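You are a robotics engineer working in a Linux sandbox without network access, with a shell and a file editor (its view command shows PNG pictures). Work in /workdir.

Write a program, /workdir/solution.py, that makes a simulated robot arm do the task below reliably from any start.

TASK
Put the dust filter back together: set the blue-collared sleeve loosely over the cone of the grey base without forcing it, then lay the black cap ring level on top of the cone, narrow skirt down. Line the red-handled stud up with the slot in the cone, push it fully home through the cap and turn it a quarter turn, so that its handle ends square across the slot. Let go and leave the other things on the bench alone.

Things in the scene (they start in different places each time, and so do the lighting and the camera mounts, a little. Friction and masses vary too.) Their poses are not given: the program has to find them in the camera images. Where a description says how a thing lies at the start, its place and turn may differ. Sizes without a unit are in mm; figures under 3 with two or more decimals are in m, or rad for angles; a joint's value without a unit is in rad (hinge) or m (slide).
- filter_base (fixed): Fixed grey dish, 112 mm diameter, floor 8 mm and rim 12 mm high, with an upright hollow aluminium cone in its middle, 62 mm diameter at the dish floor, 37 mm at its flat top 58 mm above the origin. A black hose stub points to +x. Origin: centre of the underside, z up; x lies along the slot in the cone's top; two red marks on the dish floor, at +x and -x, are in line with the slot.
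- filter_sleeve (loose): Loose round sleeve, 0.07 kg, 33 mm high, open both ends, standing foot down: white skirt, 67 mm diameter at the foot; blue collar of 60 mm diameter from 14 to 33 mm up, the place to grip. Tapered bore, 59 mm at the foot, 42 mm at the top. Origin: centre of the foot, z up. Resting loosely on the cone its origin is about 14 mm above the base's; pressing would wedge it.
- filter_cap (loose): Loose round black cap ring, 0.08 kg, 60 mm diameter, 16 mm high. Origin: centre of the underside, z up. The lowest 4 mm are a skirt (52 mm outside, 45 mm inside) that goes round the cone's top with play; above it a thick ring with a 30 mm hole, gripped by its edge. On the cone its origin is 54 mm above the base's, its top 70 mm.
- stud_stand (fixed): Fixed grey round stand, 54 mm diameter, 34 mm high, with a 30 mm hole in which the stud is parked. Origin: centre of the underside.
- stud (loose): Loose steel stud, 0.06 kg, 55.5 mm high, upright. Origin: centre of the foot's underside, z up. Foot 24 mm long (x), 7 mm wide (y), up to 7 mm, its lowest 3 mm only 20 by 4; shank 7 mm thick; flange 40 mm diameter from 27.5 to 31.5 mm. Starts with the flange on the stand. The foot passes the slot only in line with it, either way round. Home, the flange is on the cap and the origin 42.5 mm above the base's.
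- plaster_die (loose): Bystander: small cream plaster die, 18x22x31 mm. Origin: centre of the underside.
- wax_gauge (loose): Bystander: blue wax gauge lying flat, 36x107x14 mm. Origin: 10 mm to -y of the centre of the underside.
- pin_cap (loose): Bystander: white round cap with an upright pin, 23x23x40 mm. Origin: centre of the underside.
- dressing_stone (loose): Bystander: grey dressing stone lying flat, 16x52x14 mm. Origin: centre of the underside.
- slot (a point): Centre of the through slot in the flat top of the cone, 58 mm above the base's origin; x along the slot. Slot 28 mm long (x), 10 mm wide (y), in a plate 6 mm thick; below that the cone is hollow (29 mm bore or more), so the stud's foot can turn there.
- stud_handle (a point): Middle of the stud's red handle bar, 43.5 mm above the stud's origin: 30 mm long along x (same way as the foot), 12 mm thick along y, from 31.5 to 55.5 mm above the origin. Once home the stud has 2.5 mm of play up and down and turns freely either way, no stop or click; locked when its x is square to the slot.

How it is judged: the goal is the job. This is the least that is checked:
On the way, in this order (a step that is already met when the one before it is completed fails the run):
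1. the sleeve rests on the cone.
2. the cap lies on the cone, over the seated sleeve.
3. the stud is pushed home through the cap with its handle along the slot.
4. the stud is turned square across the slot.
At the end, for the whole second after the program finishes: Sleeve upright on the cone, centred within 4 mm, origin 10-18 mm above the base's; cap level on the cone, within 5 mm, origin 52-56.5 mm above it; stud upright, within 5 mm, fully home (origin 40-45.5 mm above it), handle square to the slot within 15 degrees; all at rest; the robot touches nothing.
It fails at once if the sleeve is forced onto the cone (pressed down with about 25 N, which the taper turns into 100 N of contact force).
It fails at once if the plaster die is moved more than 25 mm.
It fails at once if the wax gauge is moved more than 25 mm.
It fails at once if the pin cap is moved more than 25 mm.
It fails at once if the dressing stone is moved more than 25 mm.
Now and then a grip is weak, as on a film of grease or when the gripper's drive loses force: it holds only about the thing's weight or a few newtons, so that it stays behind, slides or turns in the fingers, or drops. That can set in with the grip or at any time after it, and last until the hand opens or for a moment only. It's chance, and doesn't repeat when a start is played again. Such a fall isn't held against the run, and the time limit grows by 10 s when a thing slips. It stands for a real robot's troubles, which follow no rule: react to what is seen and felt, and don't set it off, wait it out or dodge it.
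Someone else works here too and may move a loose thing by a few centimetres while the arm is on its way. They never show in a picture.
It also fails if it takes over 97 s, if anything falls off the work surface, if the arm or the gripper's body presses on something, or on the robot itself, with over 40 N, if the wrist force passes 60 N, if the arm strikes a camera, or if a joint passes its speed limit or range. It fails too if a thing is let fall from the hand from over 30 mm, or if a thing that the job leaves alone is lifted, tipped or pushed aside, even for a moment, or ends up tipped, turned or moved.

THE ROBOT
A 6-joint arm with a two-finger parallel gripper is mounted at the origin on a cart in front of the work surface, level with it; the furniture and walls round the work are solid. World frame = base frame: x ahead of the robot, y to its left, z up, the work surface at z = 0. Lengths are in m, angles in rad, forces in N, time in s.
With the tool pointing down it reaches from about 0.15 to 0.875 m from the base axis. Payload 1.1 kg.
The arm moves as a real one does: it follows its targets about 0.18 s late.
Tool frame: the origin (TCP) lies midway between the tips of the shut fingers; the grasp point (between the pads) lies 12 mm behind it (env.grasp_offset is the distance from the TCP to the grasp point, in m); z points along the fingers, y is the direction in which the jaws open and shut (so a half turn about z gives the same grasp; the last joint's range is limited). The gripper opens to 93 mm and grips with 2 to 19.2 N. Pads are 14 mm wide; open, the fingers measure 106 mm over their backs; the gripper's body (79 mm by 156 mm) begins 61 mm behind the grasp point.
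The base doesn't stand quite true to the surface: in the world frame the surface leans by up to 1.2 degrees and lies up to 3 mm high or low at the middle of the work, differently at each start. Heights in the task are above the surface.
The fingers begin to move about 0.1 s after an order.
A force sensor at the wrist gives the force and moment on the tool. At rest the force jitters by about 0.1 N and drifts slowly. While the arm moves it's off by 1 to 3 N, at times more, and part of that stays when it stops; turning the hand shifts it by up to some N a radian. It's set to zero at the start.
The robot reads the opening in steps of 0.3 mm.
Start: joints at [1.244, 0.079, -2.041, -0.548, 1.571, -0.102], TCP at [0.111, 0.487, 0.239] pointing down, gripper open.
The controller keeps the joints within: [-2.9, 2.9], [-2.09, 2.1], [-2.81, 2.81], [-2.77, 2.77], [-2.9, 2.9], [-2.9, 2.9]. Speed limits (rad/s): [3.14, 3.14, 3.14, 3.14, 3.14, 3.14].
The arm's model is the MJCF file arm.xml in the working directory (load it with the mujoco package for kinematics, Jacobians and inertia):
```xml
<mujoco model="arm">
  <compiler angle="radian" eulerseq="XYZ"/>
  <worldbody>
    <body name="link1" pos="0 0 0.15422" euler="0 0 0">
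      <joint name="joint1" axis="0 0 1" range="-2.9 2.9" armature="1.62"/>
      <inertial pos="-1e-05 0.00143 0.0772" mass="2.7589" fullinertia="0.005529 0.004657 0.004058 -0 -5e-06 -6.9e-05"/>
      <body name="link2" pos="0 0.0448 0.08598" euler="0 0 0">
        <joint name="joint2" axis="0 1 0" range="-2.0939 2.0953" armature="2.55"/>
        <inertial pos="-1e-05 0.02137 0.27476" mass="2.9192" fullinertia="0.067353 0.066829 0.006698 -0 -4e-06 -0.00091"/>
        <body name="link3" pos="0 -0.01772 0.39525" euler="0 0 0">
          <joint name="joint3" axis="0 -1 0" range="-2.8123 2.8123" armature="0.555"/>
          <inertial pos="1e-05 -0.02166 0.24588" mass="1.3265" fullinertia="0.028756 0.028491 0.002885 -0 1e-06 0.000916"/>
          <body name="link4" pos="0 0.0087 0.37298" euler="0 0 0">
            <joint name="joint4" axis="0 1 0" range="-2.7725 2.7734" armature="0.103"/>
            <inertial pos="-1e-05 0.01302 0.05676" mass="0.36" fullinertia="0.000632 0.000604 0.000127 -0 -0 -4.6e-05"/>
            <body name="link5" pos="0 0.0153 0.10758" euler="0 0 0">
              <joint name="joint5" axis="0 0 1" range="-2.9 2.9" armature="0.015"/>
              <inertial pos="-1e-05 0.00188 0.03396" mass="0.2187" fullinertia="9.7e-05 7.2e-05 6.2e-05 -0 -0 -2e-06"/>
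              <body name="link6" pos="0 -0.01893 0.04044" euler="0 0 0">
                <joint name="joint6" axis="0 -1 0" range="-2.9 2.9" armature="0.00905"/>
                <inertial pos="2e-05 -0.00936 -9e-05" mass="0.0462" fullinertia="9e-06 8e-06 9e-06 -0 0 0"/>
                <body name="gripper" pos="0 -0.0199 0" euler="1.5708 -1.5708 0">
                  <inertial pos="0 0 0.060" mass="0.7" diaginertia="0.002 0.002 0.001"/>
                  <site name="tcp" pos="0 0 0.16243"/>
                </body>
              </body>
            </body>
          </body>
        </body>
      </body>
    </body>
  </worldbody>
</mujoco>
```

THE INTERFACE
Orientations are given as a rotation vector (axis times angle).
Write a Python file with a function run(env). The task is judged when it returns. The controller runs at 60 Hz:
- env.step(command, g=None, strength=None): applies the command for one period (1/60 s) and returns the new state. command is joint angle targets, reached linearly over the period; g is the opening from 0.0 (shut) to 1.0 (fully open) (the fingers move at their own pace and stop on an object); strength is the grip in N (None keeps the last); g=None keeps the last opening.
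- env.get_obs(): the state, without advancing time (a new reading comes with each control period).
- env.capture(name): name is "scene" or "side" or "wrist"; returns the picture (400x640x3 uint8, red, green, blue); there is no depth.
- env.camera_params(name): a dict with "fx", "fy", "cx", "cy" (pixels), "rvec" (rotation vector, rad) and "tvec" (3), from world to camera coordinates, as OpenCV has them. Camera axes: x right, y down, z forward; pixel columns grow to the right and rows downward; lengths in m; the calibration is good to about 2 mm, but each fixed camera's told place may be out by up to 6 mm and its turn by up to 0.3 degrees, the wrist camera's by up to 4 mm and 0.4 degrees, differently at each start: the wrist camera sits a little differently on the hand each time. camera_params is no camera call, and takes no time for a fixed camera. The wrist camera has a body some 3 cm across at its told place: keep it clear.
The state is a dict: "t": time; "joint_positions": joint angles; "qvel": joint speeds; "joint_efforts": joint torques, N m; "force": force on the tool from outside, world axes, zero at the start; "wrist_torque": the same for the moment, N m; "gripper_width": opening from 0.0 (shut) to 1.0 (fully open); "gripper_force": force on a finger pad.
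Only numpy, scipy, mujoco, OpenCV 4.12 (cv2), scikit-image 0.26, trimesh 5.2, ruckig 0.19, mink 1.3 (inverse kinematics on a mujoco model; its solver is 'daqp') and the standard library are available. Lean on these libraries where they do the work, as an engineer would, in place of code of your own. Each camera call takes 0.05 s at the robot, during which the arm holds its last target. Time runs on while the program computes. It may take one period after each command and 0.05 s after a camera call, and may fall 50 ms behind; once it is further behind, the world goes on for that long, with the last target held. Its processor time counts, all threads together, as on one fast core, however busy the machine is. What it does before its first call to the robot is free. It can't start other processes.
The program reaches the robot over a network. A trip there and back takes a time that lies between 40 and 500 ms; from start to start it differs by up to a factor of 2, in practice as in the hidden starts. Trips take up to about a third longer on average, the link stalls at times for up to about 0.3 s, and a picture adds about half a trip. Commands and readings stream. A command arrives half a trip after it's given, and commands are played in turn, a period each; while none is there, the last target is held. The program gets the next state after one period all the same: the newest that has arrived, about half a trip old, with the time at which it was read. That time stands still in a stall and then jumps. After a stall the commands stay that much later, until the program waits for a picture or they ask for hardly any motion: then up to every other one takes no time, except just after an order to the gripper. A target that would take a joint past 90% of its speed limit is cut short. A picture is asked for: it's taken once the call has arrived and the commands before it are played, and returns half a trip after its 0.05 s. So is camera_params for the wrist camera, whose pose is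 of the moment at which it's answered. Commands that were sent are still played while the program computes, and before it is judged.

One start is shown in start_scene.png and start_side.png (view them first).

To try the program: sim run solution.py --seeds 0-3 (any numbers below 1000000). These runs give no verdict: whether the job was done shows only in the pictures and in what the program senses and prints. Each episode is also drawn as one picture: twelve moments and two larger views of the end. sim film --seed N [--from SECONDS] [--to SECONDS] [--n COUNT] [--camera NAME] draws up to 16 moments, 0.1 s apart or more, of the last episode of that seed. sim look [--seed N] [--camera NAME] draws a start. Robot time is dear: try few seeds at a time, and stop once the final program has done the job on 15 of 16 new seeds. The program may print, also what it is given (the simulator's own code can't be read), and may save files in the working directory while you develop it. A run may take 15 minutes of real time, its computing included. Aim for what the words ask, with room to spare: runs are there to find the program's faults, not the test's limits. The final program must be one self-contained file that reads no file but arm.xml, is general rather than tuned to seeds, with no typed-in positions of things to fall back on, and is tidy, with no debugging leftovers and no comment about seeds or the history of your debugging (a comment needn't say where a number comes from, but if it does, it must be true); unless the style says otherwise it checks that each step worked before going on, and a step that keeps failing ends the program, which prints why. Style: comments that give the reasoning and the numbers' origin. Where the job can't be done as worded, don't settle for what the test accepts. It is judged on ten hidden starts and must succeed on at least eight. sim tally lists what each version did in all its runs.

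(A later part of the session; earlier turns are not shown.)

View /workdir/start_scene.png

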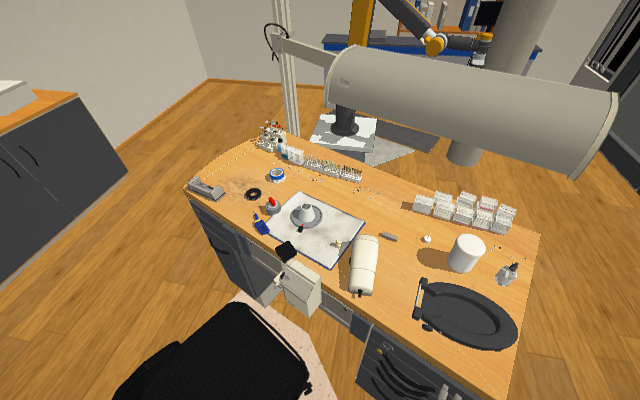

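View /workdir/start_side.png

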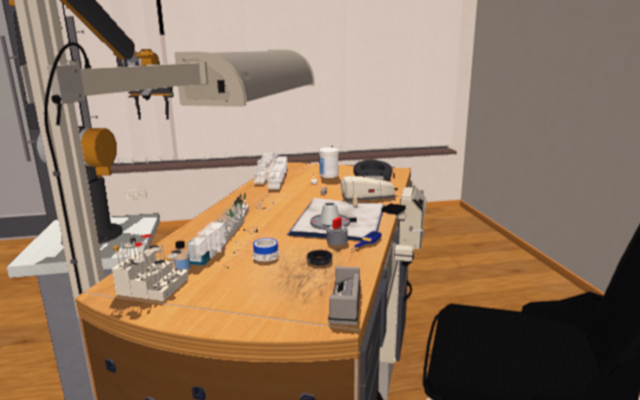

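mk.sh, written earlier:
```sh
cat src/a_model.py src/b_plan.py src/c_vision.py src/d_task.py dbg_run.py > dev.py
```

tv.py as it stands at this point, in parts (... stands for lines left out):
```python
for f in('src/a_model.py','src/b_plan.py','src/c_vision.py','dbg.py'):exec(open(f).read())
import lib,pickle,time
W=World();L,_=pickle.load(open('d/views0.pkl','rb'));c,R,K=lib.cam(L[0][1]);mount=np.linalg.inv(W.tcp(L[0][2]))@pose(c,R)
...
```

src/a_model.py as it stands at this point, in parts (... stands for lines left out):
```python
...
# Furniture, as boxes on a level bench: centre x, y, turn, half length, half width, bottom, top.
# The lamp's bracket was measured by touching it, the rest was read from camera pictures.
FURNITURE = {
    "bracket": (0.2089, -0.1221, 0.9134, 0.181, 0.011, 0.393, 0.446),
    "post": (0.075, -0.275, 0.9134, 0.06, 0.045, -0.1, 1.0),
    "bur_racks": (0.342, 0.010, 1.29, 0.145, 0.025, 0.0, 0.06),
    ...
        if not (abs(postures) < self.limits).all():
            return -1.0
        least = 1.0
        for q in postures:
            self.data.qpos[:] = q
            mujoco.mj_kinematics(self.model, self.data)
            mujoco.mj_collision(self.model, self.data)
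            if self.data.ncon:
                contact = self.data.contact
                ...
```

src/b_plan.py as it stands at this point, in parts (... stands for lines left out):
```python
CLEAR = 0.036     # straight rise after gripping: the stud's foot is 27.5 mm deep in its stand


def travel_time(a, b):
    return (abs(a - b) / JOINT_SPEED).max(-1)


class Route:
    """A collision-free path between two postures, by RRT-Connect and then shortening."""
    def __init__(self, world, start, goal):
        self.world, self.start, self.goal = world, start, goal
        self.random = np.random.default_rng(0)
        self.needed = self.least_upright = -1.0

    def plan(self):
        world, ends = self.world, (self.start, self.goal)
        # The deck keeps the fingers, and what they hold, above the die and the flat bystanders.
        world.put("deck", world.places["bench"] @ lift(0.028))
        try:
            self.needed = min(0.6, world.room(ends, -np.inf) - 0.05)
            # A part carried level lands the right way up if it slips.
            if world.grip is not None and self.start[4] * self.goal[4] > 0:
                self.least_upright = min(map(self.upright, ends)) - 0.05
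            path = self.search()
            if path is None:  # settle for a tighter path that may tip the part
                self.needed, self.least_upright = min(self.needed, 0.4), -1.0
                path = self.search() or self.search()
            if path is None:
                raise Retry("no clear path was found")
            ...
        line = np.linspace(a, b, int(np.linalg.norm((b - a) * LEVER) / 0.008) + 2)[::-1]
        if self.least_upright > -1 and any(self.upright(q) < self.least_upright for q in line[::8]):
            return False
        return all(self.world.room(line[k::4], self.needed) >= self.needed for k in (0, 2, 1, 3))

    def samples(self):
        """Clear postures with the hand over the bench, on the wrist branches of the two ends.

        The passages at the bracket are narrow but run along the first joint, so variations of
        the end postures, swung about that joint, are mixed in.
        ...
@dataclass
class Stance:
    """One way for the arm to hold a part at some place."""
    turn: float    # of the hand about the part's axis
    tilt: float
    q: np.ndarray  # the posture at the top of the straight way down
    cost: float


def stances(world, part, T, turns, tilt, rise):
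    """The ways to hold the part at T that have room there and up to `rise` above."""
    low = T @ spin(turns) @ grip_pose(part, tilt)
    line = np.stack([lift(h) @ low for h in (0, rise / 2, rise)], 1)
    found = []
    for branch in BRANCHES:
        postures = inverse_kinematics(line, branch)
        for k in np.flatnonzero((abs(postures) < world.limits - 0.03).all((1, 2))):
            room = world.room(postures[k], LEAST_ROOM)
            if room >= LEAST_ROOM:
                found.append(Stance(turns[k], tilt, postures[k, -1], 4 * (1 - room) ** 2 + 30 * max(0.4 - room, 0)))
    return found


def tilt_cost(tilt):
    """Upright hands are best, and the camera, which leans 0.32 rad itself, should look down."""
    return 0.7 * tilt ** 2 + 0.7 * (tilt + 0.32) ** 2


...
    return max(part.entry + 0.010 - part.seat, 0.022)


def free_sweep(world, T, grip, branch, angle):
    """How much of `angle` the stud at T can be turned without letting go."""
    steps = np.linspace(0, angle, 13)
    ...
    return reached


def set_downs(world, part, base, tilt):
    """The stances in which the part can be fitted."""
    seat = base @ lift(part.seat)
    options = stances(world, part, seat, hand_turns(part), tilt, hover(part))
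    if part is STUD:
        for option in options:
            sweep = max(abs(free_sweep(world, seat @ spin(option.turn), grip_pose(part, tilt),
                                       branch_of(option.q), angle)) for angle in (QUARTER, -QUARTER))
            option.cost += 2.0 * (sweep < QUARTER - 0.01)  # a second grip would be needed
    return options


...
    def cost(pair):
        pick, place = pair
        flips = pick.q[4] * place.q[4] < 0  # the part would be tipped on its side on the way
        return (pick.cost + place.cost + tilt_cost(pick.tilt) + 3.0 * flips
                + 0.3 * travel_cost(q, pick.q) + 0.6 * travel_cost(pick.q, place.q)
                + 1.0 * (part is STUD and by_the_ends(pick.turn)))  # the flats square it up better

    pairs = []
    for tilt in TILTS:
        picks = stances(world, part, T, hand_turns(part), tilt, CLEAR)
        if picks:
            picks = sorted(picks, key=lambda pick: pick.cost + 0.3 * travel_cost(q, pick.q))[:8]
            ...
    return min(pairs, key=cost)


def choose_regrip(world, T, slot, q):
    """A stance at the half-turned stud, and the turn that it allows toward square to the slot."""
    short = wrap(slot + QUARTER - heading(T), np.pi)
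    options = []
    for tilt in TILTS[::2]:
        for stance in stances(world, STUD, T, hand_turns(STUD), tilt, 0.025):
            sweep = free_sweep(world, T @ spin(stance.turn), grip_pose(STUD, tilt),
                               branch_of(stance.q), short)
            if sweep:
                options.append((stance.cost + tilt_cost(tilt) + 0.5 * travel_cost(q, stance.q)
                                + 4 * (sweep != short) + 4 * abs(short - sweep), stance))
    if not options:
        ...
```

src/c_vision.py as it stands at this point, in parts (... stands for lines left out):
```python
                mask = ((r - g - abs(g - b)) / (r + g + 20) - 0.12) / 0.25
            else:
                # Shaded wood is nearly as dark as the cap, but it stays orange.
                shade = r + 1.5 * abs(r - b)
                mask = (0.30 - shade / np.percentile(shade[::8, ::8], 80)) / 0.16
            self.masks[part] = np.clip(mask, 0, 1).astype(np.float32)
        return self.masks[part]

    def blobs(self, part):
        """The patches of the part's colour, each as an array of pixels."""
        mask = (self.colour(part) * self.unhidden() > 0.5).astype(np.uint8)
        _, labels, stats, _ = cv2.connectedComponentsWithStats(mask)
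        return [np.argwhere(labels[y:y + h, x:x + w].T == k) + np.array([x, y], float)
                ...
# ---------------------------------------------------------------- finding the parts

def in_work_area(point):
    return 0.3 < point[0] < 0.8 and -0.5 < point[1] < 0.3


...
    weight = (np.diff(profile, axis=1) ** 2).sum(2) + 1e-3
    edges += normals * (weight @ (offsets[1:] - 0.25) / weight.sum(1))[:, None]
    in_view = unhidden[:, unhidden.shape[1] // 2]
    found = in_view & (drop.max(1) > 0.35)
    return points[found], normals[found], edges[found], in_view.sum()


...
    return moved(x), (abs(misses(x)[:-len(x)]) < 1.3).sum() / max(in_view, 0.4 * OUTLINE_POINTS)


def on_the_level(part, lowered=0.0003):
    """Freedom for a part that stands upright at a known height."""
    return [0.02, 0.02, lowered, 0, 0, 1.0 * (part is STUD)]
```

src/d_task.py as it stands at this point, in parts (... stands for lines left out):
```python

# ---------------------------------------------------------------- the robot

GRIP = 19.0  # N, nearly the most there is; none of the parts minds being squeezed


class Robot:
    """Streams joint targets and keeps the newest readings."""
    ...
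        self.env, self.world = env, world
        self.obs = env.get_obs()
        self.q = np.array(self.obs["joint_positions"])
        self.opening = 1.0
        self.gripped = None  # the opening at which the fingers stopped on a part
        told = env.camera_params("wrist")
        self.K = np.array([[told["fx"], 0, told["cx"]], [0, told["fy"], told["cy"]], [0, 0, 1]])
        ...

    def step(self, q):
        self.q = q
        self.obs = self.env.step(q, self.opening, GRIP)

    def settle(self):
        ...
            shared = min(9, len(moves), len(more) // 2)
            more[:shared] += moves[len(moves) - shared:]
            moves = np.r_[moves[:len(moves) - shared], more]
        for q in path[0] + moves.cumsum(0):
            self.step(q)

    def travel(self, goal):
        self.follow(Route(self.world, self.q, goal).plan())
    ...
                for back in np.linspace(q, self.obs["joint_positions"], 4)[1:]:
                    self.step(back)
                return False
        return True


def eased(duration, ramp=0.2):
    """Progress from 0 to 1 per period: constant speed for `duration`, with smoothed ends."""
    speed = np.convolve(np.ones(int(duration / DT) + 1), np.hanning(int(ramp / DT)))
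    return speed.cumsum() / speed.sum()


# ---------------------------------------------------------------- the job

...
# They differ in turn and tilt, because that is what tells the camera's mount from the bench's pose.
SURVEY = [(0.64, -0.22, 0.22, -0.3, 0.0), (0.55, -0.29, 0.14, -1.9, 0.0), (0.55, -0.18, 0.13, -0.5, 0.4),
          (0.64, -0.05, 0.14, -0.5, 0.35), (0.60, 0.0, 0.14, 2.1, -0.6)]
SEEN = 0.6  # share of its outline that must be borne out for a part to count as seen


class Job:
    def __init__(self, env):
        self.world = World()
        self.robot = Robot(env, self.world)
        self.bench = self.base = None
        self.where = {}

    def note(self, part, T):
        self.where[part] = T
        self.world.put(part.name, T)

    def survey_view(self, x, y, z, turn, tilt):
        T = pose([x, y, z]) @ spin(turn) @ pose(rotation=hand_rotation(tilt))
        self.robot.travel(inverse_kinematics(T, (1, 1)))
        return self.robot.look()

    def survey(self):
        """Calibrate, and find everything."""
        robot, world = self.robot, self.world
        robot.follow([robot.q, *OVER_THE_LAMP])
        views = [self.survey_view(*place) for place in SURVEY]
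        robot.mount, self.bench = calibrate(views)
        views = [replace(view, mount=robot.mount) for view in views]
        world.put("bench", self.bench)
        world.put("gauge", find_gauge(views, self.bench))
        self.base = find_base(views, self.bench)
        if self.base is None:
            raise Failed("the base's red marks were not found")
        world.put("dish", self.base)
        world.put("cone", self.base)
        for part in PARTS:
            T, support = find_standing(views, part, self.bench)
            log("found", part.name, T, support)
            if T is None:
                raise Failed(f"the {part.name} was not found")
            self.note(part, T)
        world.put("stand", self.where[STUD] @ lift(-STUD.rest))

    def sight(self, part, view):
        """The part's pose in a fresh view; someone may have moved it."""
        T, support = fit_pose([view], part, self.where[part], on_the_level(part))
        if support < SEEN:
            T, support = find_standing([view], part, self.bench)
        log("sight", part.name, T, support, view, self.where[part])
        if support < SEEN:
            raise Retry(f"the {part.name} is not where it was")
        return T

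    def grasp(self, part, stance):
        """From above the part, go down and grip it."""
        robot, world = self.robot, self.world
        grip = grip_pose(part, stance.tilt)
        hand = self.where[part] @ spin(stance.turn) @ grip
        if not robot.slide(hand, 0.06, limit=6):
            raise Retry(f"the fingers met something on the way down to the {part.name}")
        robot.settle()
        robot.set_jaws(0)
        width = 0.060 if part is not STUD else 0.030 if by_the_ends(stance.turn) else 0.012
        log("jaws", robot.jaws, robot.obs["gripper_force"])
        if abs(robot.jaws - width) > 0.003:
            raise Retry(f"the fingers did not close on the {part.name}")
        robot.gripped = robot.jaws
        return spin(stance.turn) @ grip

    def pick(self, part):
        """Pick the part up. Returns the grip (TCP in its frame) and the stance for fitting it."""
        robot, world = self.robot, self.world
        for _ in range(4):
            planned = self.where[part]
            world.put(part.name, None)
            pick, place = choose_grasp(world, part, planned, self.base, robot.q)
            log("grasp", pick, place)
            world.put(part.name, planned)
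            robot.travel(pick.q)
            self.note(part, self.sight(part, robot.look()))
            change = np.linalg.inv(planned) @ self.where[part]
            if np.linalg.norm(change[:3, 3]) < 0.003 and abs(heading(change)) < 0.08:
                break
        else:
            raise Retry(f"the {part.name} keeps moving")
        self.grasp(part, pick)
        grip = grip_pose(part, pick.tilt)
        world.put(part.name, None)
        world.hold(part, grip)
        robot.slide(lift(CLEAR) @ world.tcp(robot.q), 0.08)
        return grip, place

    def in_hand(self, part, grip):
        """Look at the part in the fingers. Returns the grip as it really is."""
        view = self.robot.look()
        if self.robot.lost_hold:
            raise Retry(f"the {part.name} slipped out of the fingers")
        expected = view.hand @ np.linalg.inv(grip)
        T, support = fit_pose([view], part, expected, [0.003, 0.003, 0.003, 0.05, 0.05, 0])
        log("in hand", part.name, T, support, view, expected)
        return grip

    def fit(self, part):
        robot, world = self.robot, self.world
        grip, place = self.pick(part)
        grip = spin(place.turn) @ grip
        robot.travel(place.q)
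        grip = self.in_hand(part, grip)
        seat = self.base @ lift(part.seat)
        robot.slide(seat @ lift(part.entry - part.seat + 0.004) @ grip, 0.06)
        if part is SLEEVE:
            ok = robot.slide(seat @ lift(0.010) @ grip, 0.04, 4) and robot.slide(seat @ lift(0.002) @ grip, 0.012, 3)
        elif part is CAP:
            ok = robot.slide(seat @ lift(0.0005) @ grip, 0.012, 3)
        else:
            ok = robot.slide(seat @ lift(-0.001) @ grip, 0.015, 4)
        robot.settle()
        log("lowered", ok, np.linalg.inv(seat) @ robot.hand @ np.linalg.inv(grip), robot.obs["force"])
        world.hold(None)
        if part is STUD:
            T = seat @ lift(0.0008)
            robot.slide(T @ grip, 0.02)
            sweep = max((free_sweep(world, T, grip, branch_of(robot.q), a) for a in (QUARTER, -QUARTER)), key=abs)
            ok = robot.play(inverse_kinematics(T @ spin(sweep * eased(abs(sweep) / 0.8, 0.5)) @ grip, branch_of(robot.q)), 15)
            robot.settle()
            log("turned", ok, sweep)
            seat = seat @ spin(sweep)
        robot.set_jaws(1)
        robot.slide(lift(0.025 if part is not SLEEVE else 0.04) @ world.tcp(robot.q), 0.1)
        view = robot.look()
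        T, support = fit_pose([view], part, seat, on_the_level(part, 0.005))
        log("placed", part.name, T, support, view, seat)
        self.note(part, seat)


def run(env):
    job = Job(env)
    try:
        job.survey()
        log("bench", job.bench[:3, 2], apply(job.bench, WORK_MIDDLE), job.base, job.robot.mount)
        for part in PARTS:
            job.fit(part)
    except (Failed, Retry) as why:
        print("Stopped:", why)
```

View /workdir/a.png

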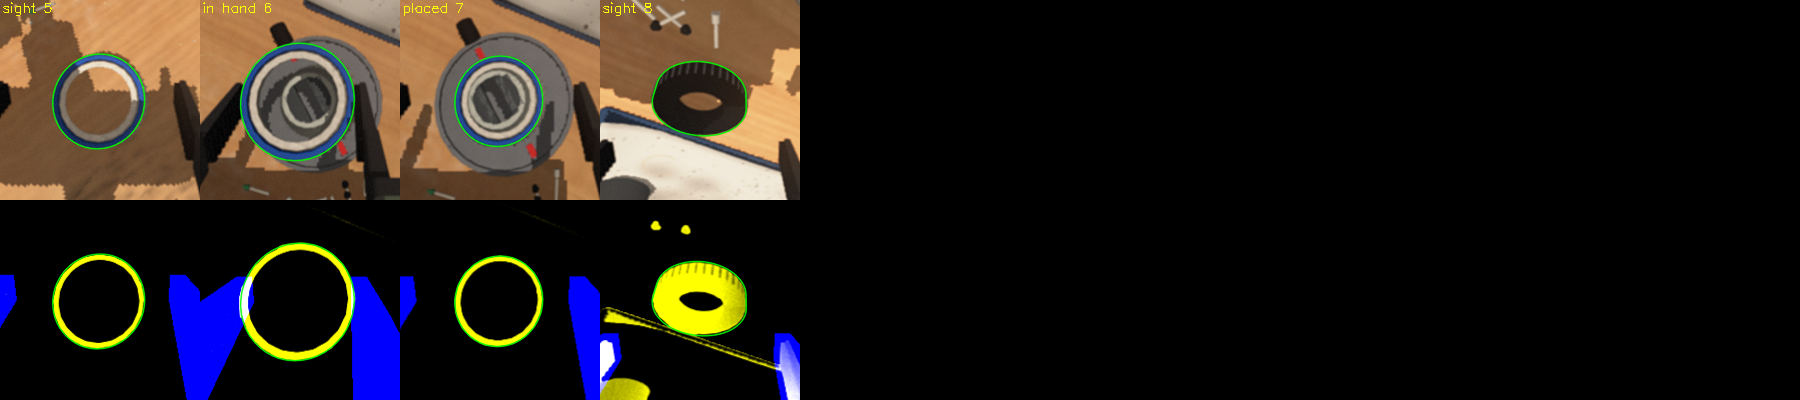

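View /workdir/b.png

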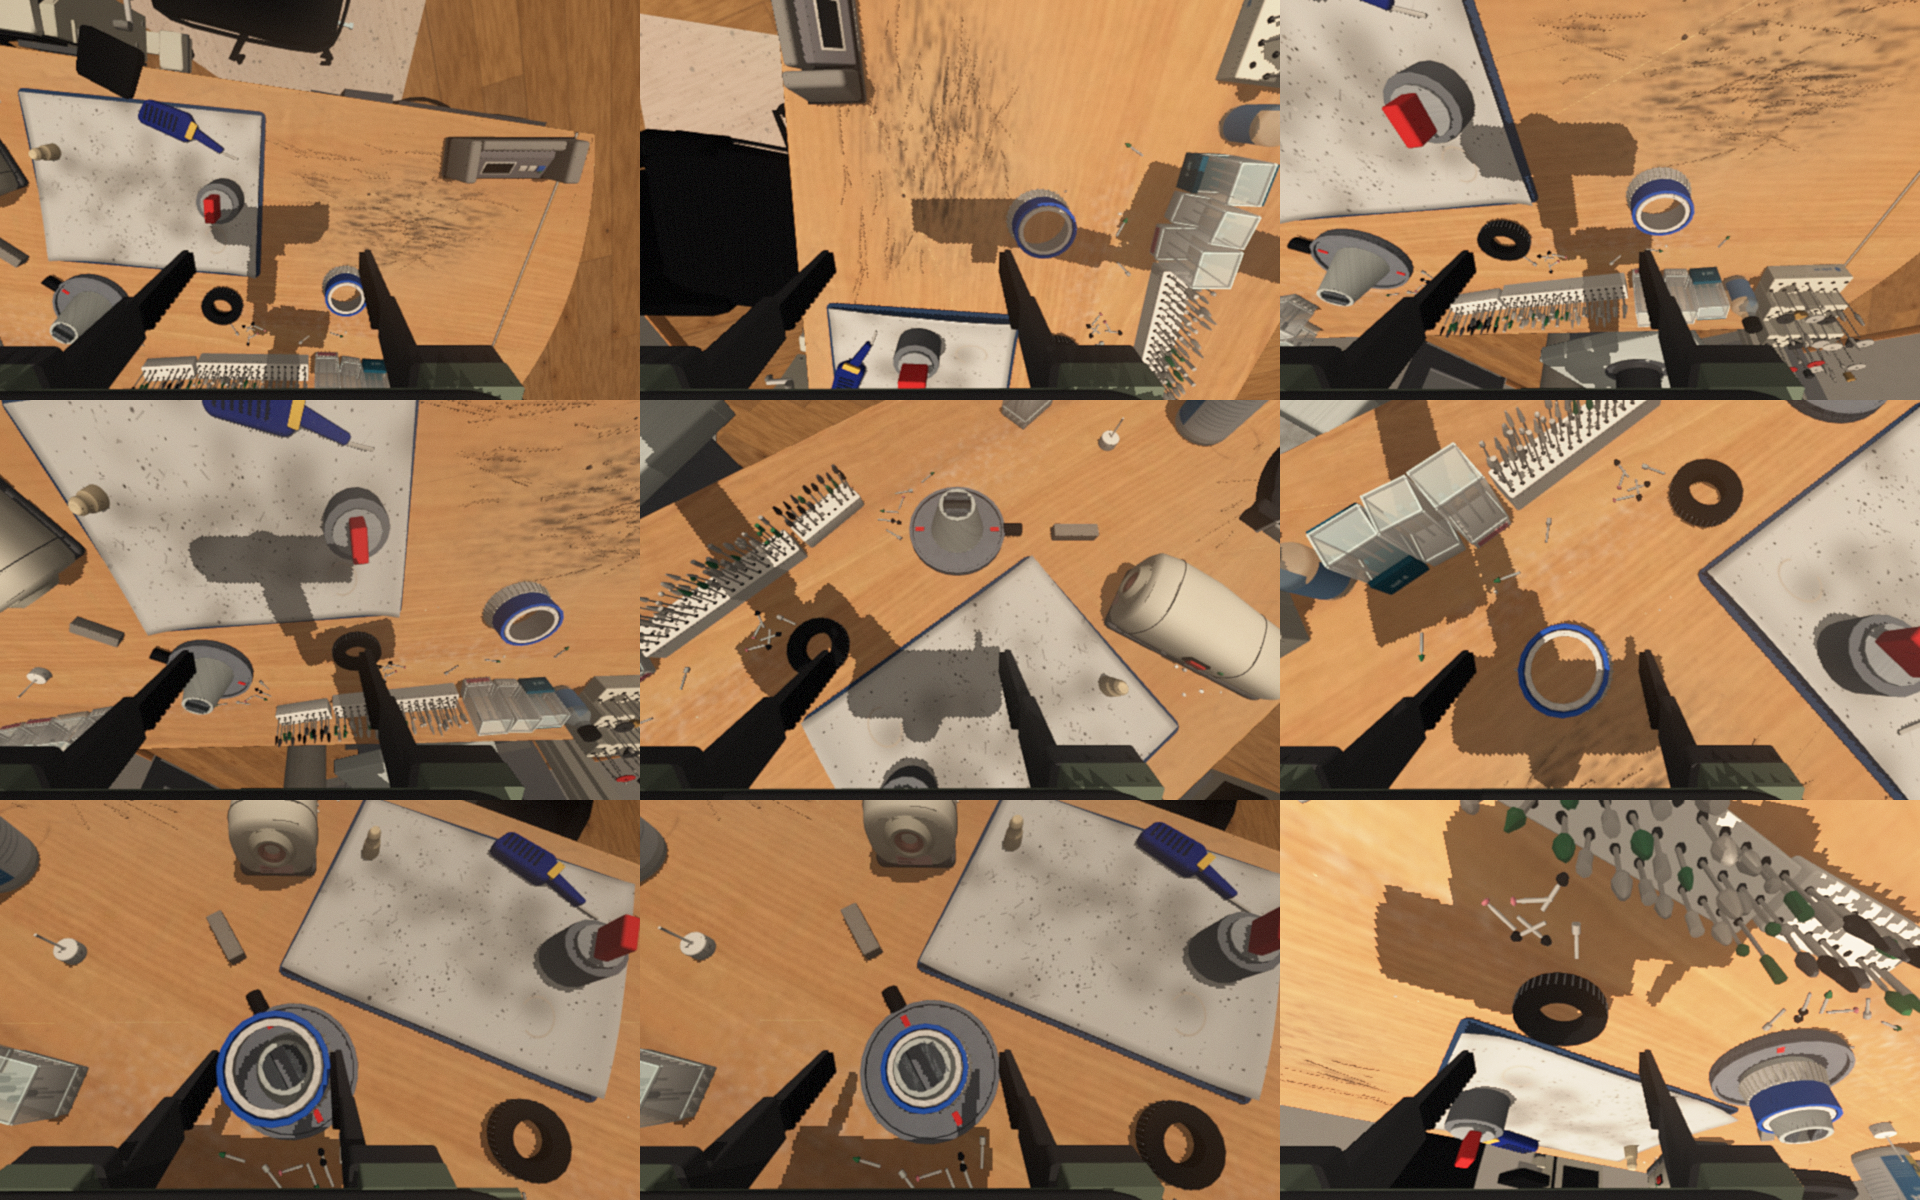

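```bash
cd /workdir; python - <<'E'
def sub(s,a,b):
    assert a in s,a
    return s.replace(a,b)
s=open('src/a_model.py').read()
s=sub(s,'(0.2089, -0.1221, 0.9134, 0.181, 0.011, 0.393, 0.446)','(0.2019, -0.1217, 0.9134, 0.181, 0.011, 0.387, 0.4403)')
a=s.index('    def room(')
s=s[:a]+'''    def room_at(self, q):
        self.data.qpos[:] = q
        mujoco.mj_kinematics(self.model, self.data)
        mujoco.mj_collision(self.model, self.data)
        contact = self.data.contact
        return (contact.dist / contact.includemargin).min() if self.data.ncon else 1.0

    def room(self, postures):
        """Least room over one or more postures; negative if any is out of range or collides."""
        postures = np.atleast_2d(postures)
        if not (abs(postures) < self.limits).all():
            return -1.0
        least = 1.0
        for q in postures:
            least = min(least, self.room_at(q))
            if least < 0:
                break
        return least
'''
open('src/a_model.py','w').write(s)

s=open('src/b_plan.py').read()
s=sub(s,'''        self.needed = self.least_upright = -1.0
''','''        self.needed = 0.6
        self.least_upright = -1.0
        self.end_room = None
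''')
s=sub(s,'''            self.needed = min(0.6, world.room(ends, -np.inf) - 0.05)
''','''            self.end_room = np.array([world.room(q) for q in ends])
            if self.end_room.min() < LEAST_ROOM / 2:
                raise Retry("the arm is too hemmed in to travel")
''')
s=sub(s,"self.needed, self.least_upright = min(self.needed, 0.4), -1.0\n                path = self.search() or self.search()","self.needed = 0.4\n                path = self.search()\n            if path is None:  # and then for one that tips the part\n                self.least_upright = -1.0\n                path = self.search() or self.search()")
s=sub(s,"tighter path that may tip the part","tighter path")
s=sub(s,'''        return all(self.world.room(line[k::4], self.needed) >= self.needed for k in (0, 2, 1, 3))
''','''        # The ends may be tight, but the room must grow as the arm gets away and speeds up.
        away = np.linalg.norm((line[:, None] - [self.start, self.goal]) * LEVER, axis=2)
        needed = np.minimum((self.end_room - 0.05 + 2 * away).min(1), self.needed)
        return all(self.world.room_at(line[k]) >= needed[k]
                   for first in (0, 2, 1, 3) for k in range(first, len(line), 4))
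''')
s=sub(s,'world.room(postures[k], LEAST_ROOM)','world.room(postures[k])')
s=sub(s,'4 * (1 - room) ** 2 + 30 * max(0.4 - room, 0)','room_cost(room)')
s=sub(s,'def tilt_cost','''def room_cost(room):
    """Costs are in about the seconds they are worth; under 10 mm from the bracket gets dear."""
    return 4 * (1 - room) ** 2 + 30 * max(0.4 - room, 0)


def tilt_cost''')
a=s.index('def free_sweep');b=s.index('def set_downs')
s=s[:a]+'''def best_sweep(world, T, grip, branch, angles):
    """How far to turn the stud at T toward one of `angles` without letting go: cost and angle."""
    options = [(np.inf, 0.0)]
    for angle in angles:
        steps = np.linspace(0, angle, 10)
        hands = T @ spin(steps) @ grip
        # The hand must also be able to rise off the handle wherever it stops.
        postures = inverse_kinematics(np.stack([hands, lift(OFF_HANDLE) @ hands], 1), branch)
        room = 1.0
        for step, q in zip(steps, postures):
            room = min(room, world.room(q))
            if room < LEAST_ROOM:
                break
            left = abs(angle - step)  # anything left takes another grip
            options.append((room_cost(room) + (3 + left if left else 0), step))
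    return min(options)


'''+s[b:]
a=s.index('            sweep = max(abs(free');b=s.index('    return options',a)
s=s[:a]+'''            cost, _ = best_sweep(world, seat @ spin(option.turn), grip_pose(part, tilt),
                                 branch_of(option.q), (QUARTER, -QUARTER))
            option.cost += 0.6 * cost
'''+s[b:]
a=s.index('def choose_regrip')
s=s[:a]+'''def choose_regrip(world, T, angle, q):
    """The best stance for turning the stud, which is home at T, on by `angle`."""
    options = []
    for tilt in TILTS[::2]:
        for stance in stances(world, STUD, T, hand_turns(STUD), tilt, OFF_HANDLE):
            cost, sweep = best_sweep(world, T @ spin(stance.turn), grip_pose(STUD, tilt),
                                     branch_of(stance.q), [angle])
            if sweep:
                options.append((cost + tilt_cost(tilt) + 0.5 * travel_cost(q, stance.q), stance))
    if not options:
        raise Retry("the arm has no room to turn the stud")
    return min(options, key=lambda option: option[0])[1]
'''
s=sub(s,"\n\n\ndef travel_time","\nOFF_HANDLE = 0.025  # the fingers reach 17.5 mm down the handle\n\n\ndef travel_time")
open('src/b_plan.py','w').write(s)

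s=open('src/c_vision.py').read()
s=sub(s,'''                shade = r + 1.5 * abs(r - b)
                mask = (0.30 - shade / np.percentile(shade[::8, ::8], 80)) / 0.16
''','''                shade = (r + 1.5 * abs(r - b) + 1) / np.percentile(r[::8, ::8], 80)
                mask = -np.log(shade) / 1.35
''')
a=s.index('        mask = (self.colour(part) * self');b=s.index('\n\ndef sample')
s=s[:a]+'''        found = []
        for level in (0.3, 0.55, 0.8) if part is CAP else (0.5,):  # a sheen can pale the cap
            mask = np.uint8(self.colour(part) * self.unhidden() > level)
            _, labels, stats, _ = cv2.connectedComponentsWithStats(mask)
            found += [np.argwhere(labels[y:y + h, x:x + w].T == k) + np.array([x, y], float)
                      for k, (x, y, w, h, area) in enumerate(stats)
                      if k and area >= (10 if part is STUD else 100)]
        return found
'''+s[b:]
s=sub(s,'drop.max(1) > 0.35','drop.max(1) > 0.25').replace('lowered=0.0003','lowered=0.0').replace('0.3 < point[0] < 0.8 and','0.32 < point[0] < 0.85 and')
s=sub(s,'''    return points[found], normals[found], edges[found], in_view.sum()''','''    return points[found], normals[found], edges[found], in_view.sum()''')
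s+='''

def find_fallen(views, part, bench):
    """Search two or more pictures for the part lying anyhow. Returns pose and support."""
    middle = SHAPES[part].mean(0)
    size = np.ptp(SHAPES[part], axis=0).max()
    rays = []
    for view in views:
        for blob in view.blobs(part):
            pixel, radius = cv2.minEnclosingCircle(np.float32(blob))
            origin, point = view.camera[:3, 3], view.backproject(np.array(pixel), bench @ lift(0.025))
            far = np.linalg.norm(point - origin)
            if in_work_area(point) and 0.6 < 2 * radius * far / view.K[0, 0] / size < 2.2:
                rays.append((view, origin, (point - origin) / far))
    centres = []
    for (one, a, u), (other, b, v) in combinations(rays, 2):
        if one is not other:
            s, t = np.linalg.lstsq(np.c_[u, -v], b - a, rcond=None)[0]
            centre = (a + s * u + b + t * v) / 2
            if (np.linalg.norm(a + s * u - centre) < 0.004 and -0.01 < centre[2] < 0.13
                    and all(np.linalg.norm(centre - c) > 0.01 for c in centres)):
                centres.append(centre)

    if part is STUD:  # a box looks the same after a half turn, so these cover all its attitudes
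        starts = [rotvec(turn * UP) @ rotvec(tip) for turn in (0, 1, 2)
                  for tip in ([0, 0, 0], [QUARTER, 0, 0], [0, QUARTER, 0])]
    else:
        starts = [np.eye(3)] + [rotvec(turn * UP) @ rotvec([0.5, 0, 0]) for turn in (0, 1.6, 3.1, 4.7)]
    freedom = [0.02] * 3 + [0.5, 0.5, 0.5 * (part is STUD)]
    fits = [fit_pose(views, part, pose(centre, R) @ pose(-middle), freedom)
            for centre, R in product(centres, starts)]
    if not fits:
        return None, 0.0
    T, support = max(fits, key=lambda fit: fit[1])

    # The outline is the same end over end, so other signs must say which end is which.
    other = T @ pose(2 * middle, rotvec([np.pi, 0, 0]))
    if part is STUD:
        return max(T, other, key=lambda T: flange_evidence(views, T)), support
    return max(T, other, key=lambda T: (lowest_point(part, T, bench) > -0.002, T[2, 2])), support


def lowest_point(part, T, bench):
    """Height of the lowest point of a ring's skirt."""
    return apply(np.linalg.inv(bench) @ T, drum(part.radius - 0.004 * (part is CAP), 0, 0))[:, 2].min()


def flange_evidence(views, T):
    """How alike, and how grey, the pictures are where pose T puts the stud's flange."""
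    ring = apply(T, drum(0.0175, 0.0285, 0.0305))
    colours = np.concatenate([sample(view.image, view.project(ring)[None])[0] for view in views]) + 10.0
    return -np.mean(np.ptp(colours, axis=1) / colours.max(1))
'''
open('src/c_vision.py','w').write(s)

s=open('src/d_task.py').read()
s=sub(s,"being squeezed\n","being squeezed\nLIGHT_GRIP = 7.0  # N: two pads then slide before they can press the sleeve down with 25 N\n")
s=sub(s,"self.opening = 1.0\n","self.opening, self.strength = 1.0, GRIP\n").replace('self.opening, GRIP)','self.opening, self.strength)')
s=sub(s,'''        for q in path[0] + moves.cumsum(0):
            self.step(q)
''','''        self.play(path[0] + moves.cumsum(0))
''')
s=sub(s,'''        for q in postures:
            read_at = self.obs["t"]
            self.step(q)
''','''        for k, q in enumerate(postures):
            read_at = self.obs["t"]
            self.step(q)
            if self.lost_hold:
                self.brake(postures[k:])
                raise Retry("it slipped out of the fingers")
''')
s=sub(s,'''        return True


def eased''','''        return True

    def brake(self, postures):
        """Come to a stop within 0.25 s, staying on the checked path."""
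        for at in np.linspace(1, 0, 15).cumsum():
            self.step(np.array([np.interp(at, np.arange(len(postures)), joint) for joint in postures.T]))


def eased''')
s=s[:s.index('class Job:')]+'''class Job:
    def __init__(self, env):
        self.world = World()
        self.robot = Robot(env, self.world)
        self.bench = self.base = None
        self.where = {}   # the last known pose of each part
        self.grip = None  # TCP in the held part's frame

    def note(self, part, T):
        self.where[part] = T
        self.world.put(part.name, T)

    def seat(self, part):
        return self.base @ lift(part.seat)

    def is_seated(self, part):
        off = np.linalg.inv(self.seat(part)) @ self.where[part]
        return np.hypot(*off[:2, 3]) < 0.004 and abs(off[2, 3]) < 0.0035 and off[2, 2] > np.cos(0.1)

    # ---- looking

    def view_from(self, x, y, z, turn, tilt):
        T = pose([x, y, z]) @ spin(turn) @ pose(rotation=hand_rotation(tilt))
        self.robot.travel(inverse_kinematics(T, (1, 1)))
        return self.robot.look()

    def survey(self):
        """Calibrate, and find everything."""
        robot, world = self.robot, self.world
        robot.opening = 0.1  # shut fingers hide less of the bench
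        robot.follow([robot.q, *OVER_THE_LAMP])
        views = [self.view_from(*place) for place in SURVEY]
        robot.mount, self.bench = calibrate(views)
        views = [replace(view, mount=robot.mount) for view in views]
        world.put("bench", self.bench)
        world.put("gauge", find_gauge(views, self.bench))
        spare = list(SPARE_VIEWS)
        while (base := find_base(views, self.bench)) is None:
            if not spare:
                raise Failed("the base's red marks were not found")
            views.append(self.view_from(*spare.pop(0)))
        self.base = base
        world.put("dish", base)
        world.put("cone", base)
        for part in PARTS:
            T, support = find_standing(views, part, self.bench)
            log("found", part.name, T, support)
            if T is None:
                raise Failed(f"the {part.name} was not found")
            self.note(part, T)
        world.put("stand", self.where[STUD] @ lift(-STUD.rest))
        robot.opening = 1.0

    def check_place(self, part):
        """Look again from above the part, since someone may have moved it."""
        view = self.robot.look()
        T, support = fit_pose([view], part, self.where[part], on_the_level(part))
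        if support < CLEARLY_SEEN:
            T, support = max((T, support), find_standing([view], part, self.bench), key=lambda fit: fit[1])
        log("sight", part.name, T, support, view, self.where[part])
        if support < SEEN:
            raise Retry("it is not where it was")
        self.note(part, T)

    def search(self, part):
        """Find a part that has got away, with as few extra views as will do."""
        views = [self.robot.look()]
        places = SURVEY + SPARE_VIEWS
        lost_at = self.robot.hand[:2, 3]
        places.sort(key=lambda place: np.linalg.norm(place[:2] - lost_at))
        while True:
            fits = [fit_pose(views, part, self.seat(part), on_the_level(part)),
                    find_standing(views, part, self.bench)]
            T, support = max(fits, key=lambda fit: fit[1])
            if support < CLEARLY_SEEN and len(views) > 1:
                fallen = find_fallen(views, part, self.bench)
                if fallen[1] > support + 0.1:  # more freedom always fits a little better
                    T, support = fallen
            log("search", part.name, T, support, views[-1], pose())
            if support >= (CLEARLY_SEEN if len(views) < 3 else SEEN):
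                return self.note(part, T)
            if not places:
                raise Failed(f"the {part.name} can't be found any more")
            views.append(self.view_from(*places.pop(0)))

    # ---- handling

    def close_on(self, part, stance):
        """From above the part, go down and grip it."""
        robot = self.robot
        self.world.put(part.name, None)
        self.grip = spin(stance.turn) @ grip_pose(part, stance.tilt)
        if not robot.slide(self.where[part] @ self.grip, 0.05, limit=6):
            raise Retry("the fingers met something on the way down")
        robot.settle()
        robot.strength = GRIP
        robot.set_jaws(0)
        width = 0.060 if part is not STUD else 0.030 if by_the_ends(stance.turn) else 0.012
        log("jaws", robot.jaws, robot.obs["gripper_force"])
        if abs(robot.jaws - width) > 0.003:
            raise Retry("the fingers did not close on it properly")
        robot.gripped = robot.jaws

    def let_go(self):
        """Open, and rise until the arm is free to travel."""
        robot, world = self.robot, self.world
        world.hold(None)
        robot.set_jaws(1)
        here = world.tcp(robot.q)
        for height in CLEAR, OFF_HANDLE:
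            if world.room(robot.line_to(lift(height) @ here, [0.5, 1])) > LEAST_ROOM / 2:
                robot.slide(lift(height) @ here, 0.1)
                return

    def pick(self, part):
        """Pick the part up. Returns the stance for fitting it."""
        robot, world = self.robot, self.world
        for _ in range(ATTEMPTS):
            planned = self.where[part]
            world.put(part.name, None)
            pick, place = choose_grasp(world, part, planned, self.base, robot.q)
            log("grasp", pick, place)
            world.put(part.name, planned)
            robot.travel(pick.q)
            self.check_place(part)
            change = np.linalg.inv(planned) @ self.where[part]
            if np.linalg.norm(change[:3, 3]) < 0.003 and abs(heading(change)) < 0.1:
                break
        else:
            raise Retry("it keeps moving")
        # The jaws square the handle up, so the turn that was checked for room can stay.
        self.where[part] = planned @ pose(change[:3, 3])
        self.close_on(part, pick)
        self.grip = spin(place.turn - pick.turn) @ self.grip  # the same grip, by the part's symmetry
        world.hold(part, self.grip)
        if not robot.slide(lift(CLEAR) @ world.tcp(robot.q), 0.07, limit=10):
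            robot.gripped = None
            raise Retry("it is caught on something")
        return place

    def check_grip(self, part):
        """Look whether the part has slid or swung in the fingers, and if so take that in."""
        view = self.robot.look()
        if self.robot.lost_hold:
            raise Retry("it slipped out of the fingers")
        expected = view.hand @ np.linalg.inv(self.grip)
        across = abs(self.grip[:3, 1]) > 0.5  # the pads only let it swing about this axis
        shift = np.where(across, 0.0003, 0.01)
        _, unmoved = fit_pose([view], part, expected, [0.0001] * 3 + [0] * 3, reaches=(3, 3))
        log("in hand", part.name, _, unmoved, view, expected)
        if unmoved >= CLEARLY_SEEN:
            return False
        T, support = max((fit_pose([view], part, view.hand @ swing @ np.linalg.inv(self.grip), [*shift, *0.5 * across])
                          for swing in (pose(rotation=rotvec([0, angle, 0])) for angle in (0, -0.4, 0.4))),
                         key=lambda fit: fit[1])
        log("in hand2", part.name, T, support, view, expected)
        if support < max(SEEN, unmoved + 0.15):
            return False
        self.grip = np.linalg.inv(T) @ view.hand
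        self.world.hold(part, self.grip)
        return True

    def line_up(self, part, place):
        """Carry the part to just above its place, upright however it now sits in the fingers."""
        robot, world = self.robot, self.world
        robot.travel(place.q)
        if self.check_grip(part):
            self.adapt_to_grip(part)

    def adapt_to_grip(self, part):
        robot, seat = self.robot, self.seat(part)
        turns = hand_turns(part)[::2]
        options = stances(self.world, seat, turns, self.grip, hover(part))
        if not options:
            raise Failed(f"the {part.name} has turned too far in the fingers to be fitted")
        best = min(options, key=lambda option: option.cost + travel_cost(robot.q, option.q))
        self.grip = spin(best.turn) @ self.grip
        robot.travel(best.q)

    def height_above_seat(self, part):
        return (np.linalg.inv(self.seat(part)) @ self.robot.hand @ np.linalg.inv(self.grip))[2, 3]

    def lower(self, part):
        """Feel the part down onto its seat; where it is blocked, try a little to one side."""
        robot = self.robot
        for nudge in NUDGES:
            aim = self.seat(part) @ pose([*nudge, 0])
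            robot.strength = LIGHT_GRIP if part is SLEEVE else GRIP
            for height, speed, limit in DESCENT[part]:
                if height < self.height_above_seat(part) and not robot.slide(aim @ lift(height) @ self.grip, speed, limit):
                    break
            robot.settle()
            slipped = part is STUD and self.check_grip(part)
            height = self.height_above_seat(part)
            log("lowered", height, robot.obs["force"])
            if height < DESCENT[part][-1][0] + 0.0025:
                return
            robot.slide(lift(min(hover(part) - height, 0.06 if slipped else 0.006)) @ self.world.tcp(robot.q), 0.05)
            if self.check_grip(part) or slipped:
                self.adapt_to_grip(part)
        raise Failed(f"the {part.name} does not go down onto its seat")

    def turn(self, angles):
        """Turn the held stud as far toward one of `angles` as there is room for."""
        robot = self.robot
        T = self.world.tcp(robot.q) @ np.linalg.inv(self.grip)
        _, sweep = best_sweep(self.world, T, self.grip, branch_of(robot.q), angles)
        hands = T @ spin(sweep * eased(abs(sweep) / 0.8, ramp=0.5)) @ self.grip
        ok = robot.play(inverse_kinematics(hands, branch_of(robot.q)), limit=15)
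        log("turned", ok, sweep)
        robot.settle()

    def release(self, part):
        """Let go of the fitted part and see how it lies."""
        expected = self.seat(part)
        if part is STUD:
            expected = expected @ spin(heading(np.linalg.inv(expected) @ self.robot.hand @ np.linalg.inv(self.grip)))
        self.let_go()
        view = self.robot.look()
        T, support = max((fit_pose([view], part, start, on_the_level(part)) for start in (expected, self.seat(part))),
                         key=lambda fit: fit[1])
        log("placed", part.name, T, support, view, self.seat(part))
        self.note(part, T)
        if support < SEEN or not self.is_seated(part):
            raise Retry("it does not lie on its seat")

    # ---- the steps

    def fit(self, part):
        if self.is_seated(part):
            return
        self.line_up(part, self.pick(part))
        self.world.hold(None)
        self.lower(part)
        if part is STUD:
            # Ease the flange off the cap, within the 2.5 mm of play, so it doesn't drag it round.
            self.robot.slide(lift(0.001) @ self.robot.hand, 0.02)
            self.turn((QUARTER, -QUARTER))
        self.release(part)

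    def lock(self, part):
        """Fit the stud, and grip it anew for as long as its handle isn't square to the slot."""
        self.fit(part)
        for _ in range(ATTEMPTS):
            left = wrap(heading(self.base) + QUARTER - heading(self.where[part]), np.pi)
            if abs(left) < np.radians(7):
                return
            self.world.put(part.name, None)
            stance = choose_regrip(self.world, self.where[part], left, self.robot.q)
            log("regrip", stance, left)
            self.world.put(part.name, self.where[part])
            self.robot.travel(stance.q)
            self.robot.settle()
            self.close_on(part, stance)
            self.robot.slide(lift(0.001) @ self.robot.hand, 0.02)
            self.turn([left])
            self.release(part)
        raise Retry("it does not stay turned")

    def persist(self, step, part):
        """Do a step; when it goes wrong, let go, find the part and begin the step again."""
        for _ in range(ATTEMPTS):
            try:
                return step(part)
            except Retry as why:
                print(f"The {part.name}: {why}.")
            if self.robot.gripped is not None and not self.robot.lost_hold:
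                raise Failed(f"the {part.name} can be neither fitted nor safely let go")
            self.world.put(part.name, None)
            self.let_go()
            self.search(part)
        raise Failed(f"the {part.name} was not fitted in {ATTEMPTS} attempts")


def run(env):
    job = Job(env)
    try:
        job.survey()
        log("bench", job.bench[:3, 2], apply(job.bench, WORK_MIDDLE), job.base, job.robot.mount)
        job.persist(job.fit, SLEEVE)
        job.persist(job.fit, CAP)
        job.persist(job.lock, STUD)
        print("Done: the sleeve and the cap are on and the stud is locked.")
    except (Failed, Retry) as why:
        print(f"Stopped: {why}.")
'''
s=sub(s,'''SEEN = 0.6  # share of its outline that must be borne out for a part to count as seen
''','''SPARE_VIEWS = [(0.56, 0.02, 0.13, -0.8, 0.55), (0.66, -0.1, 0.15, 1.4, -0.1)]
SEEN, CLEARLY_SEEN = 0.55, 0.8  # shares of a part's outline that the pictures bear out
ATTEMPTS = 4
# Stages of the way down: height above the seat, speed, and the force that stops it. The arm gives
# about 5 N per mm and a stop takes 0.3 s, so where contact is likely it goes at 12 mm/s.
# The sleeve is let go 2 mm high and settles by its own weight; the stud is pushed until it stops.
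DESCENT = {SLEEVE: [(0.010, 0.04, 5), (0.002, 0.012, 3)],
           CAP: [(0.007, 0.04, 5), (0.0005, 0.012, 3)],
           STUD: [(0.018, 0.025, 5), (-0.001, 0.012, 4)]}
# Along and across the slot, in which the stud's foot has 2 mm and 1.5 mm of play each way.
NUDGES = [(0, 0), (0, 0.0015), (0, -0.0015), (0.002, 0), (-0.002, 0), (0, 0.003), (0, -0.003)]
''')
open('src/d_task.py','w').write(s)

# stances take a grip pose, so that a slipped grip can be planned for too
s=open('src/b_plan.py').read()
s=sub(s,'def stances(world, part, T, turns, tilt, rise):','def stances(world, T, turns, grip, rise):')
s=sub(s,'low = T @ spin(turns) @ grip_pose(part, tilt)','low = T @ spin(turns) @ grip')
s=sub(s,'Stance(turns[k], tilt,','Stance(turns[k], spin(turns[k]) @ grip,')
s=sub(s,'''    turn: float    # of the hand about the part's axis
    tilt: float
    q: np.ndarray  # the''','''    turn: float       # of the hand about the part's axis
    grip: np.ndarray  # TCP in the part's frame
    q: np.ndarray     # the''')
s=sub(s,'stances(world, part, seat, hand_turns(part), tilt,','stances(world, seat, hand_turns(part), grip_pose(part, tilt),')
s=sub(s,'stances(world, part, T, hand_turns(part), tilt,','stances(world, T, hand_turns(part), grip_pose(part, tilt),')
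s=sub(s,'stances(world, STUD, T, hand_turns(STUD), tilt,','stances(world, T, hand_turns(STUD), grip_pose(STUD, tilt),')
s=sub(s,'''seat @ spin(option.turn), grip_pose(part, tilt),
                                 branch''','seat, option.grip, branch')
s=sub(s,'''T @ spin(stance.turn), grip_pose(STUD, tilt),
                                     branch''','T, stance.grip, branch')
s=sub(s,'tilt_cost(pick.tilt)','tilt_cost(pick.grip)');s=sub(s,'cost + tilt_cost(tilt)','cost + tilt_cost(stance.grip)')
s=sub(s,'def tilt_cost(tilt)','def tilt_cost(grip)');s=sub(s,'    return 0.7 * tilt','    tilt = -np.arcsin(grip[2, 0])\n    return 0.7 * tilt')
open('src/b_plan.py','w').write(s)
s=open('src/d_task.py').read()
s=sub(s,'spin(stance.turn) @ grip_pose(part, stance.tilt)','stance.grip');s=sub(s,'spin(place.turn - pick.turn) @ self.grip','place.grip');s=sub(s,'spin(best.turn) @ self.grip','best.grip')
s=sub(s,'''        options = stances(self.world, seat, turns, self.grip, hover(part))
''','''        self.world.hold(None)
        options = stances(self.world, seat, turns, self.grip, hover(part))
''')
open('src/d_task.py','w').write(s)
s=open('dbg_run.py').read()
s=sub(s,'a.tilt','-np.arcsin(a.grip[2,0])');s=sub(s,"<12","<.6*s.strength")
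s=sub(s,"    finally:\n","""    finally:
        W=World();W.put('bench',_D['places']['bench']);lo=(9,)
        for q,o,g in _D['log'][::3]:
            W.room_at(o['joint_positions'])
            for c in W.data.contact:
                n=(W.model.geom(c.geom1).name,W.model.geom(c.geom2).name);lo=min(lo,(round(c.dist*1000,1)/1000,n,o['t']))
        print('closest',lo)
""")
open('dbg_run.py','w').write(s)
E
sh mk.sh; sim run dev.py --seeds 0-2
```

```text
seed 0: stopped at 32.11 s: the arm or the gripper's body pressed on something with over 40 N (arm forearm on bench_lamp_c4) (32.11 s, 1.27 s of it while the program computed)
  peaks (forces smoothed over 0.04 s; joint_speed as a share of its limit): {'wrist_N': 3.78, 'joint_speed': 0.74}
  printed:
    12.1 found sleeve <[ 490.5 -159.8    0.9] r[0.7 0.1 0. ]> 0.9765
    12.1 found cap <[456.9  -6.4   2.9] r[0.7 0.1 0. ]> 0.9333
    12.1 found stud <[ 577.3 -240.7    6.2] r[  0.2  -1.1 175.4]> 0.6685
    12.1 bench [ 0.002 -0.013  1.   ] [ 0.55  -0.1    0.002] <[658.8 -65.1   1.8] r[  0.7   0.3 -33.3]> <[  84.7   20.7 -141.1] r[-14.5 -13.9  89.1]>
    12.1 grasp {turn 330 tilt 22 [-0.43  0.54 -1.87 -0.45  1.62  0.08] c0.3} {turn 50 tilt 22 [-0.13  0.77 -1.36 -0.19  1.42 -0.4 ] c1.2}
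    15.4 sight sleeve <[-0.6 -0.  -0. ] r[ 0.  0. -0.]> 0.6333
    17.3 jaws 0.05982 19
    19.7 in hand sleeve <[-0.1  0.  -0.1] r[-0.  0. -0.]> 0.5682
    19.7 in hand2 sleeve <[ 0.1  0.5 -0.6] r[ 1.4 -1.2 -0. ]> 1
    22.6 lowered 0.002187 [-0.419 -0.907 -0.749]
    24.3 placed sleeve <[ 0.1 -0.2  0. ] r[-0.  0. -0.]> 0.5667
    24.3 grasp {turn 260 tilt -35 [ 0.1   1.07 -1.21  2.62 -1.   -1.24] c1.4} {turn 330 tilt -35 [-0.03  1.29 -0.43  2.68 -1.05 -2.15] c0.0}
    27.8 sight cap <[-1.  -0.9 -0. ] r[ 0.  0. -0.]> 0.9667
    29.7 jaws 0.05982 19
    closest (-0.161, ('palm', 'bur_racks'), 28.8667)
    d/r174783.pkl
seed 1: ran (57.0 s, 1.35 s of it while the program computed)
  peaks (forces smoothed over 0.04 s; joint_speed as a share of its limit): {'wrist_N': 4.16, 'joint_speed': 0.74}
  printed:
    12.1 found sleeve <[ 459.3 -226.2    2.5] r[0.1 1.  0. ]> 0.8795
    12.1 found cap <[484.  -43.2   2.3] r[0.1 1.  0. ]> 0.9458
    12.1 found stud <[ 639.1 -110.7    6.1] r[  1.4   0.1 160.6]> 0.7278
    12.1 bench [ 0.017 -0.001  1.   ] [ 0.55  -0.1    0.001] <[536.4 147.5   1.6] r[ 0.3  0.9 30.7]> <[  83.8   25.3 -142. ] r[-14.3 -14.1  89.1]>
    12.1 grasp {turn 120 tilt -28 [-0.63  0.55 -1.86 -0.38  1.75 -2.76] c0.0} {turn 330 tilt -28 [ 0.21  0.62 -2.23 -1.73  1.49  0.17] c0.0}
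    14.7 sight sleeve <[ 0.1 -0.3  0. ] r[-0.  0. -0.]> 1
    16.6 jaws 0.06012 19
    21.8 in hand sleeve <[-0.1  0.3 -2. ] r[ 0.  0. -0.]> 1
    24.4 lowered 0.002105 [-1.001  0.227 -0.896]
    26.2 placed sleeve <[-0.4 -0.4 -0. ] r[0. 0. 0.]> 0.8833
    26.2 grasp {turn 10 tilt -32 [-0.29  0.68 -1.66  1.87 -1.81  2.74] c0.2} {turn 0 tilt -32 [ 0.09  0.76 -1.38  2.07 -1.8   2.76] c0.2}
    30.4 sight cap <[-0.6 -0.9  0. ] r[-0.  0. -0.]> 0.9333
    32.4 jaws 0.05952 19
    35.0 in hand cap <[-0.7 -0.  -0. ] r[-0. -0.  0.]> 0.5
    35.0 in hand2 cap <[-0.3  0.1 -2.8] r[0.  0.4 0. ]> 0.6591
    36.9 lowered 0.0007872 [-0.857 -0.354 -0.861]
    38.5 placed cap <[ 1.3 -0.6  0. ] r[0. 0. 0.]> 0.7167
    38.5 grasp {turn 180 tilt 12 [-0.25  0.7  -1.54 -0.43  1.59  0.08] c0.3} {turn 0 tilt 12 [ 0.2   0.46 -1.83 -0.5   1.5  -0.33] c0.2}
    41.8 sight stud <[-0.8  0.5  0. ] r[-0.  -0.  -2.8]> 0.8167
    43.8 jaws 0.01172 18.88
    46.6 in hand stud <[-1.3 -0.   0. ] r[-0.  0.  0.]> 0.625
    46.6 in hand2 stud <[-3.6  0.1 -1.5] r[ 0.   1.5 -0. ]> 0.6667
    50.0 in hand stud <[-1.3 -0.  -0. ] r[ 0. -0.  0.]> 0.625
    50.0 in hand2 stud <[ 0.8  0.1 -1.6] r[-0.  -4.8  0. ]> 0.7083
    50.0 lowered -0.000598 [-0.966 -0.443  3.421]
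    52.9 turned True 1.571
    55.3 placed stud <[ 0.6 -0.5  0. ] r[ 0.   0.  87.4]> 0.8333
    Done: the sleeve and the cap are on and the stud is locked.
    closest (0.015, ('forearm', 'bracket'), 20.4917)
    d/r1823598.pkl
seed 2: stopped at 15.02 s: the arm or the gripper's body pressed on something with over 40 N (arm forearm on bench_lamp_c4) (15.02 s, 1.1 s of it while the program computed)
  peaks (forces smoothed over 0.04 s; joint_speed as a share of its limit): {'wrist_N': 4.17, 'joint_speed': 0.74}; upsets: ['filter_sleeve was moved 19 mm at 5.1 s']
  printed:
    12.0 found sleeve <[ 565.4 -317.8   -5.2] r[ 0.9 -0.2  0. ]> 0.6195
    12.0 found cap <[483.1 -28.1  -0.9] r[ 0.9 -0.2  0. ]> 0.9879
    12.0 found stud <[ 658.2 -257.4    2.6] r[ -0.2  -1.4 173.4]> 0.7748
    12.0 bench [-0.003 -0.016  1.   ] [ 0.55  -0.1   -0.002] <[674.8 -86.2  -1.2] r[  0.9   0.  -28.2]> <[  85.5   22.2 -142.8] r[-14.2 -14.3  88.8]>
    12.0 grasp {turn 270 tilt -32 [-0.45  1.31 -0.48  2.66 -1.08 -2.09] c0.0} {turn 330 tilt -32 [-0.08  1.32 -0.32  2.71 -1.14 -2.29] c0.0}
    closest (0.0105, ('elbow', 'bracket'), 14.525)
    d/r274817.pkl
seed 0 drawn, picture: /workdir/pics/film_15_0.png
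seed 1 drawn, picture: /workdir/pics/film_15_1.png
seed 2 drawn, picture: /workdir/pics/film_15_2.png
3 run
```

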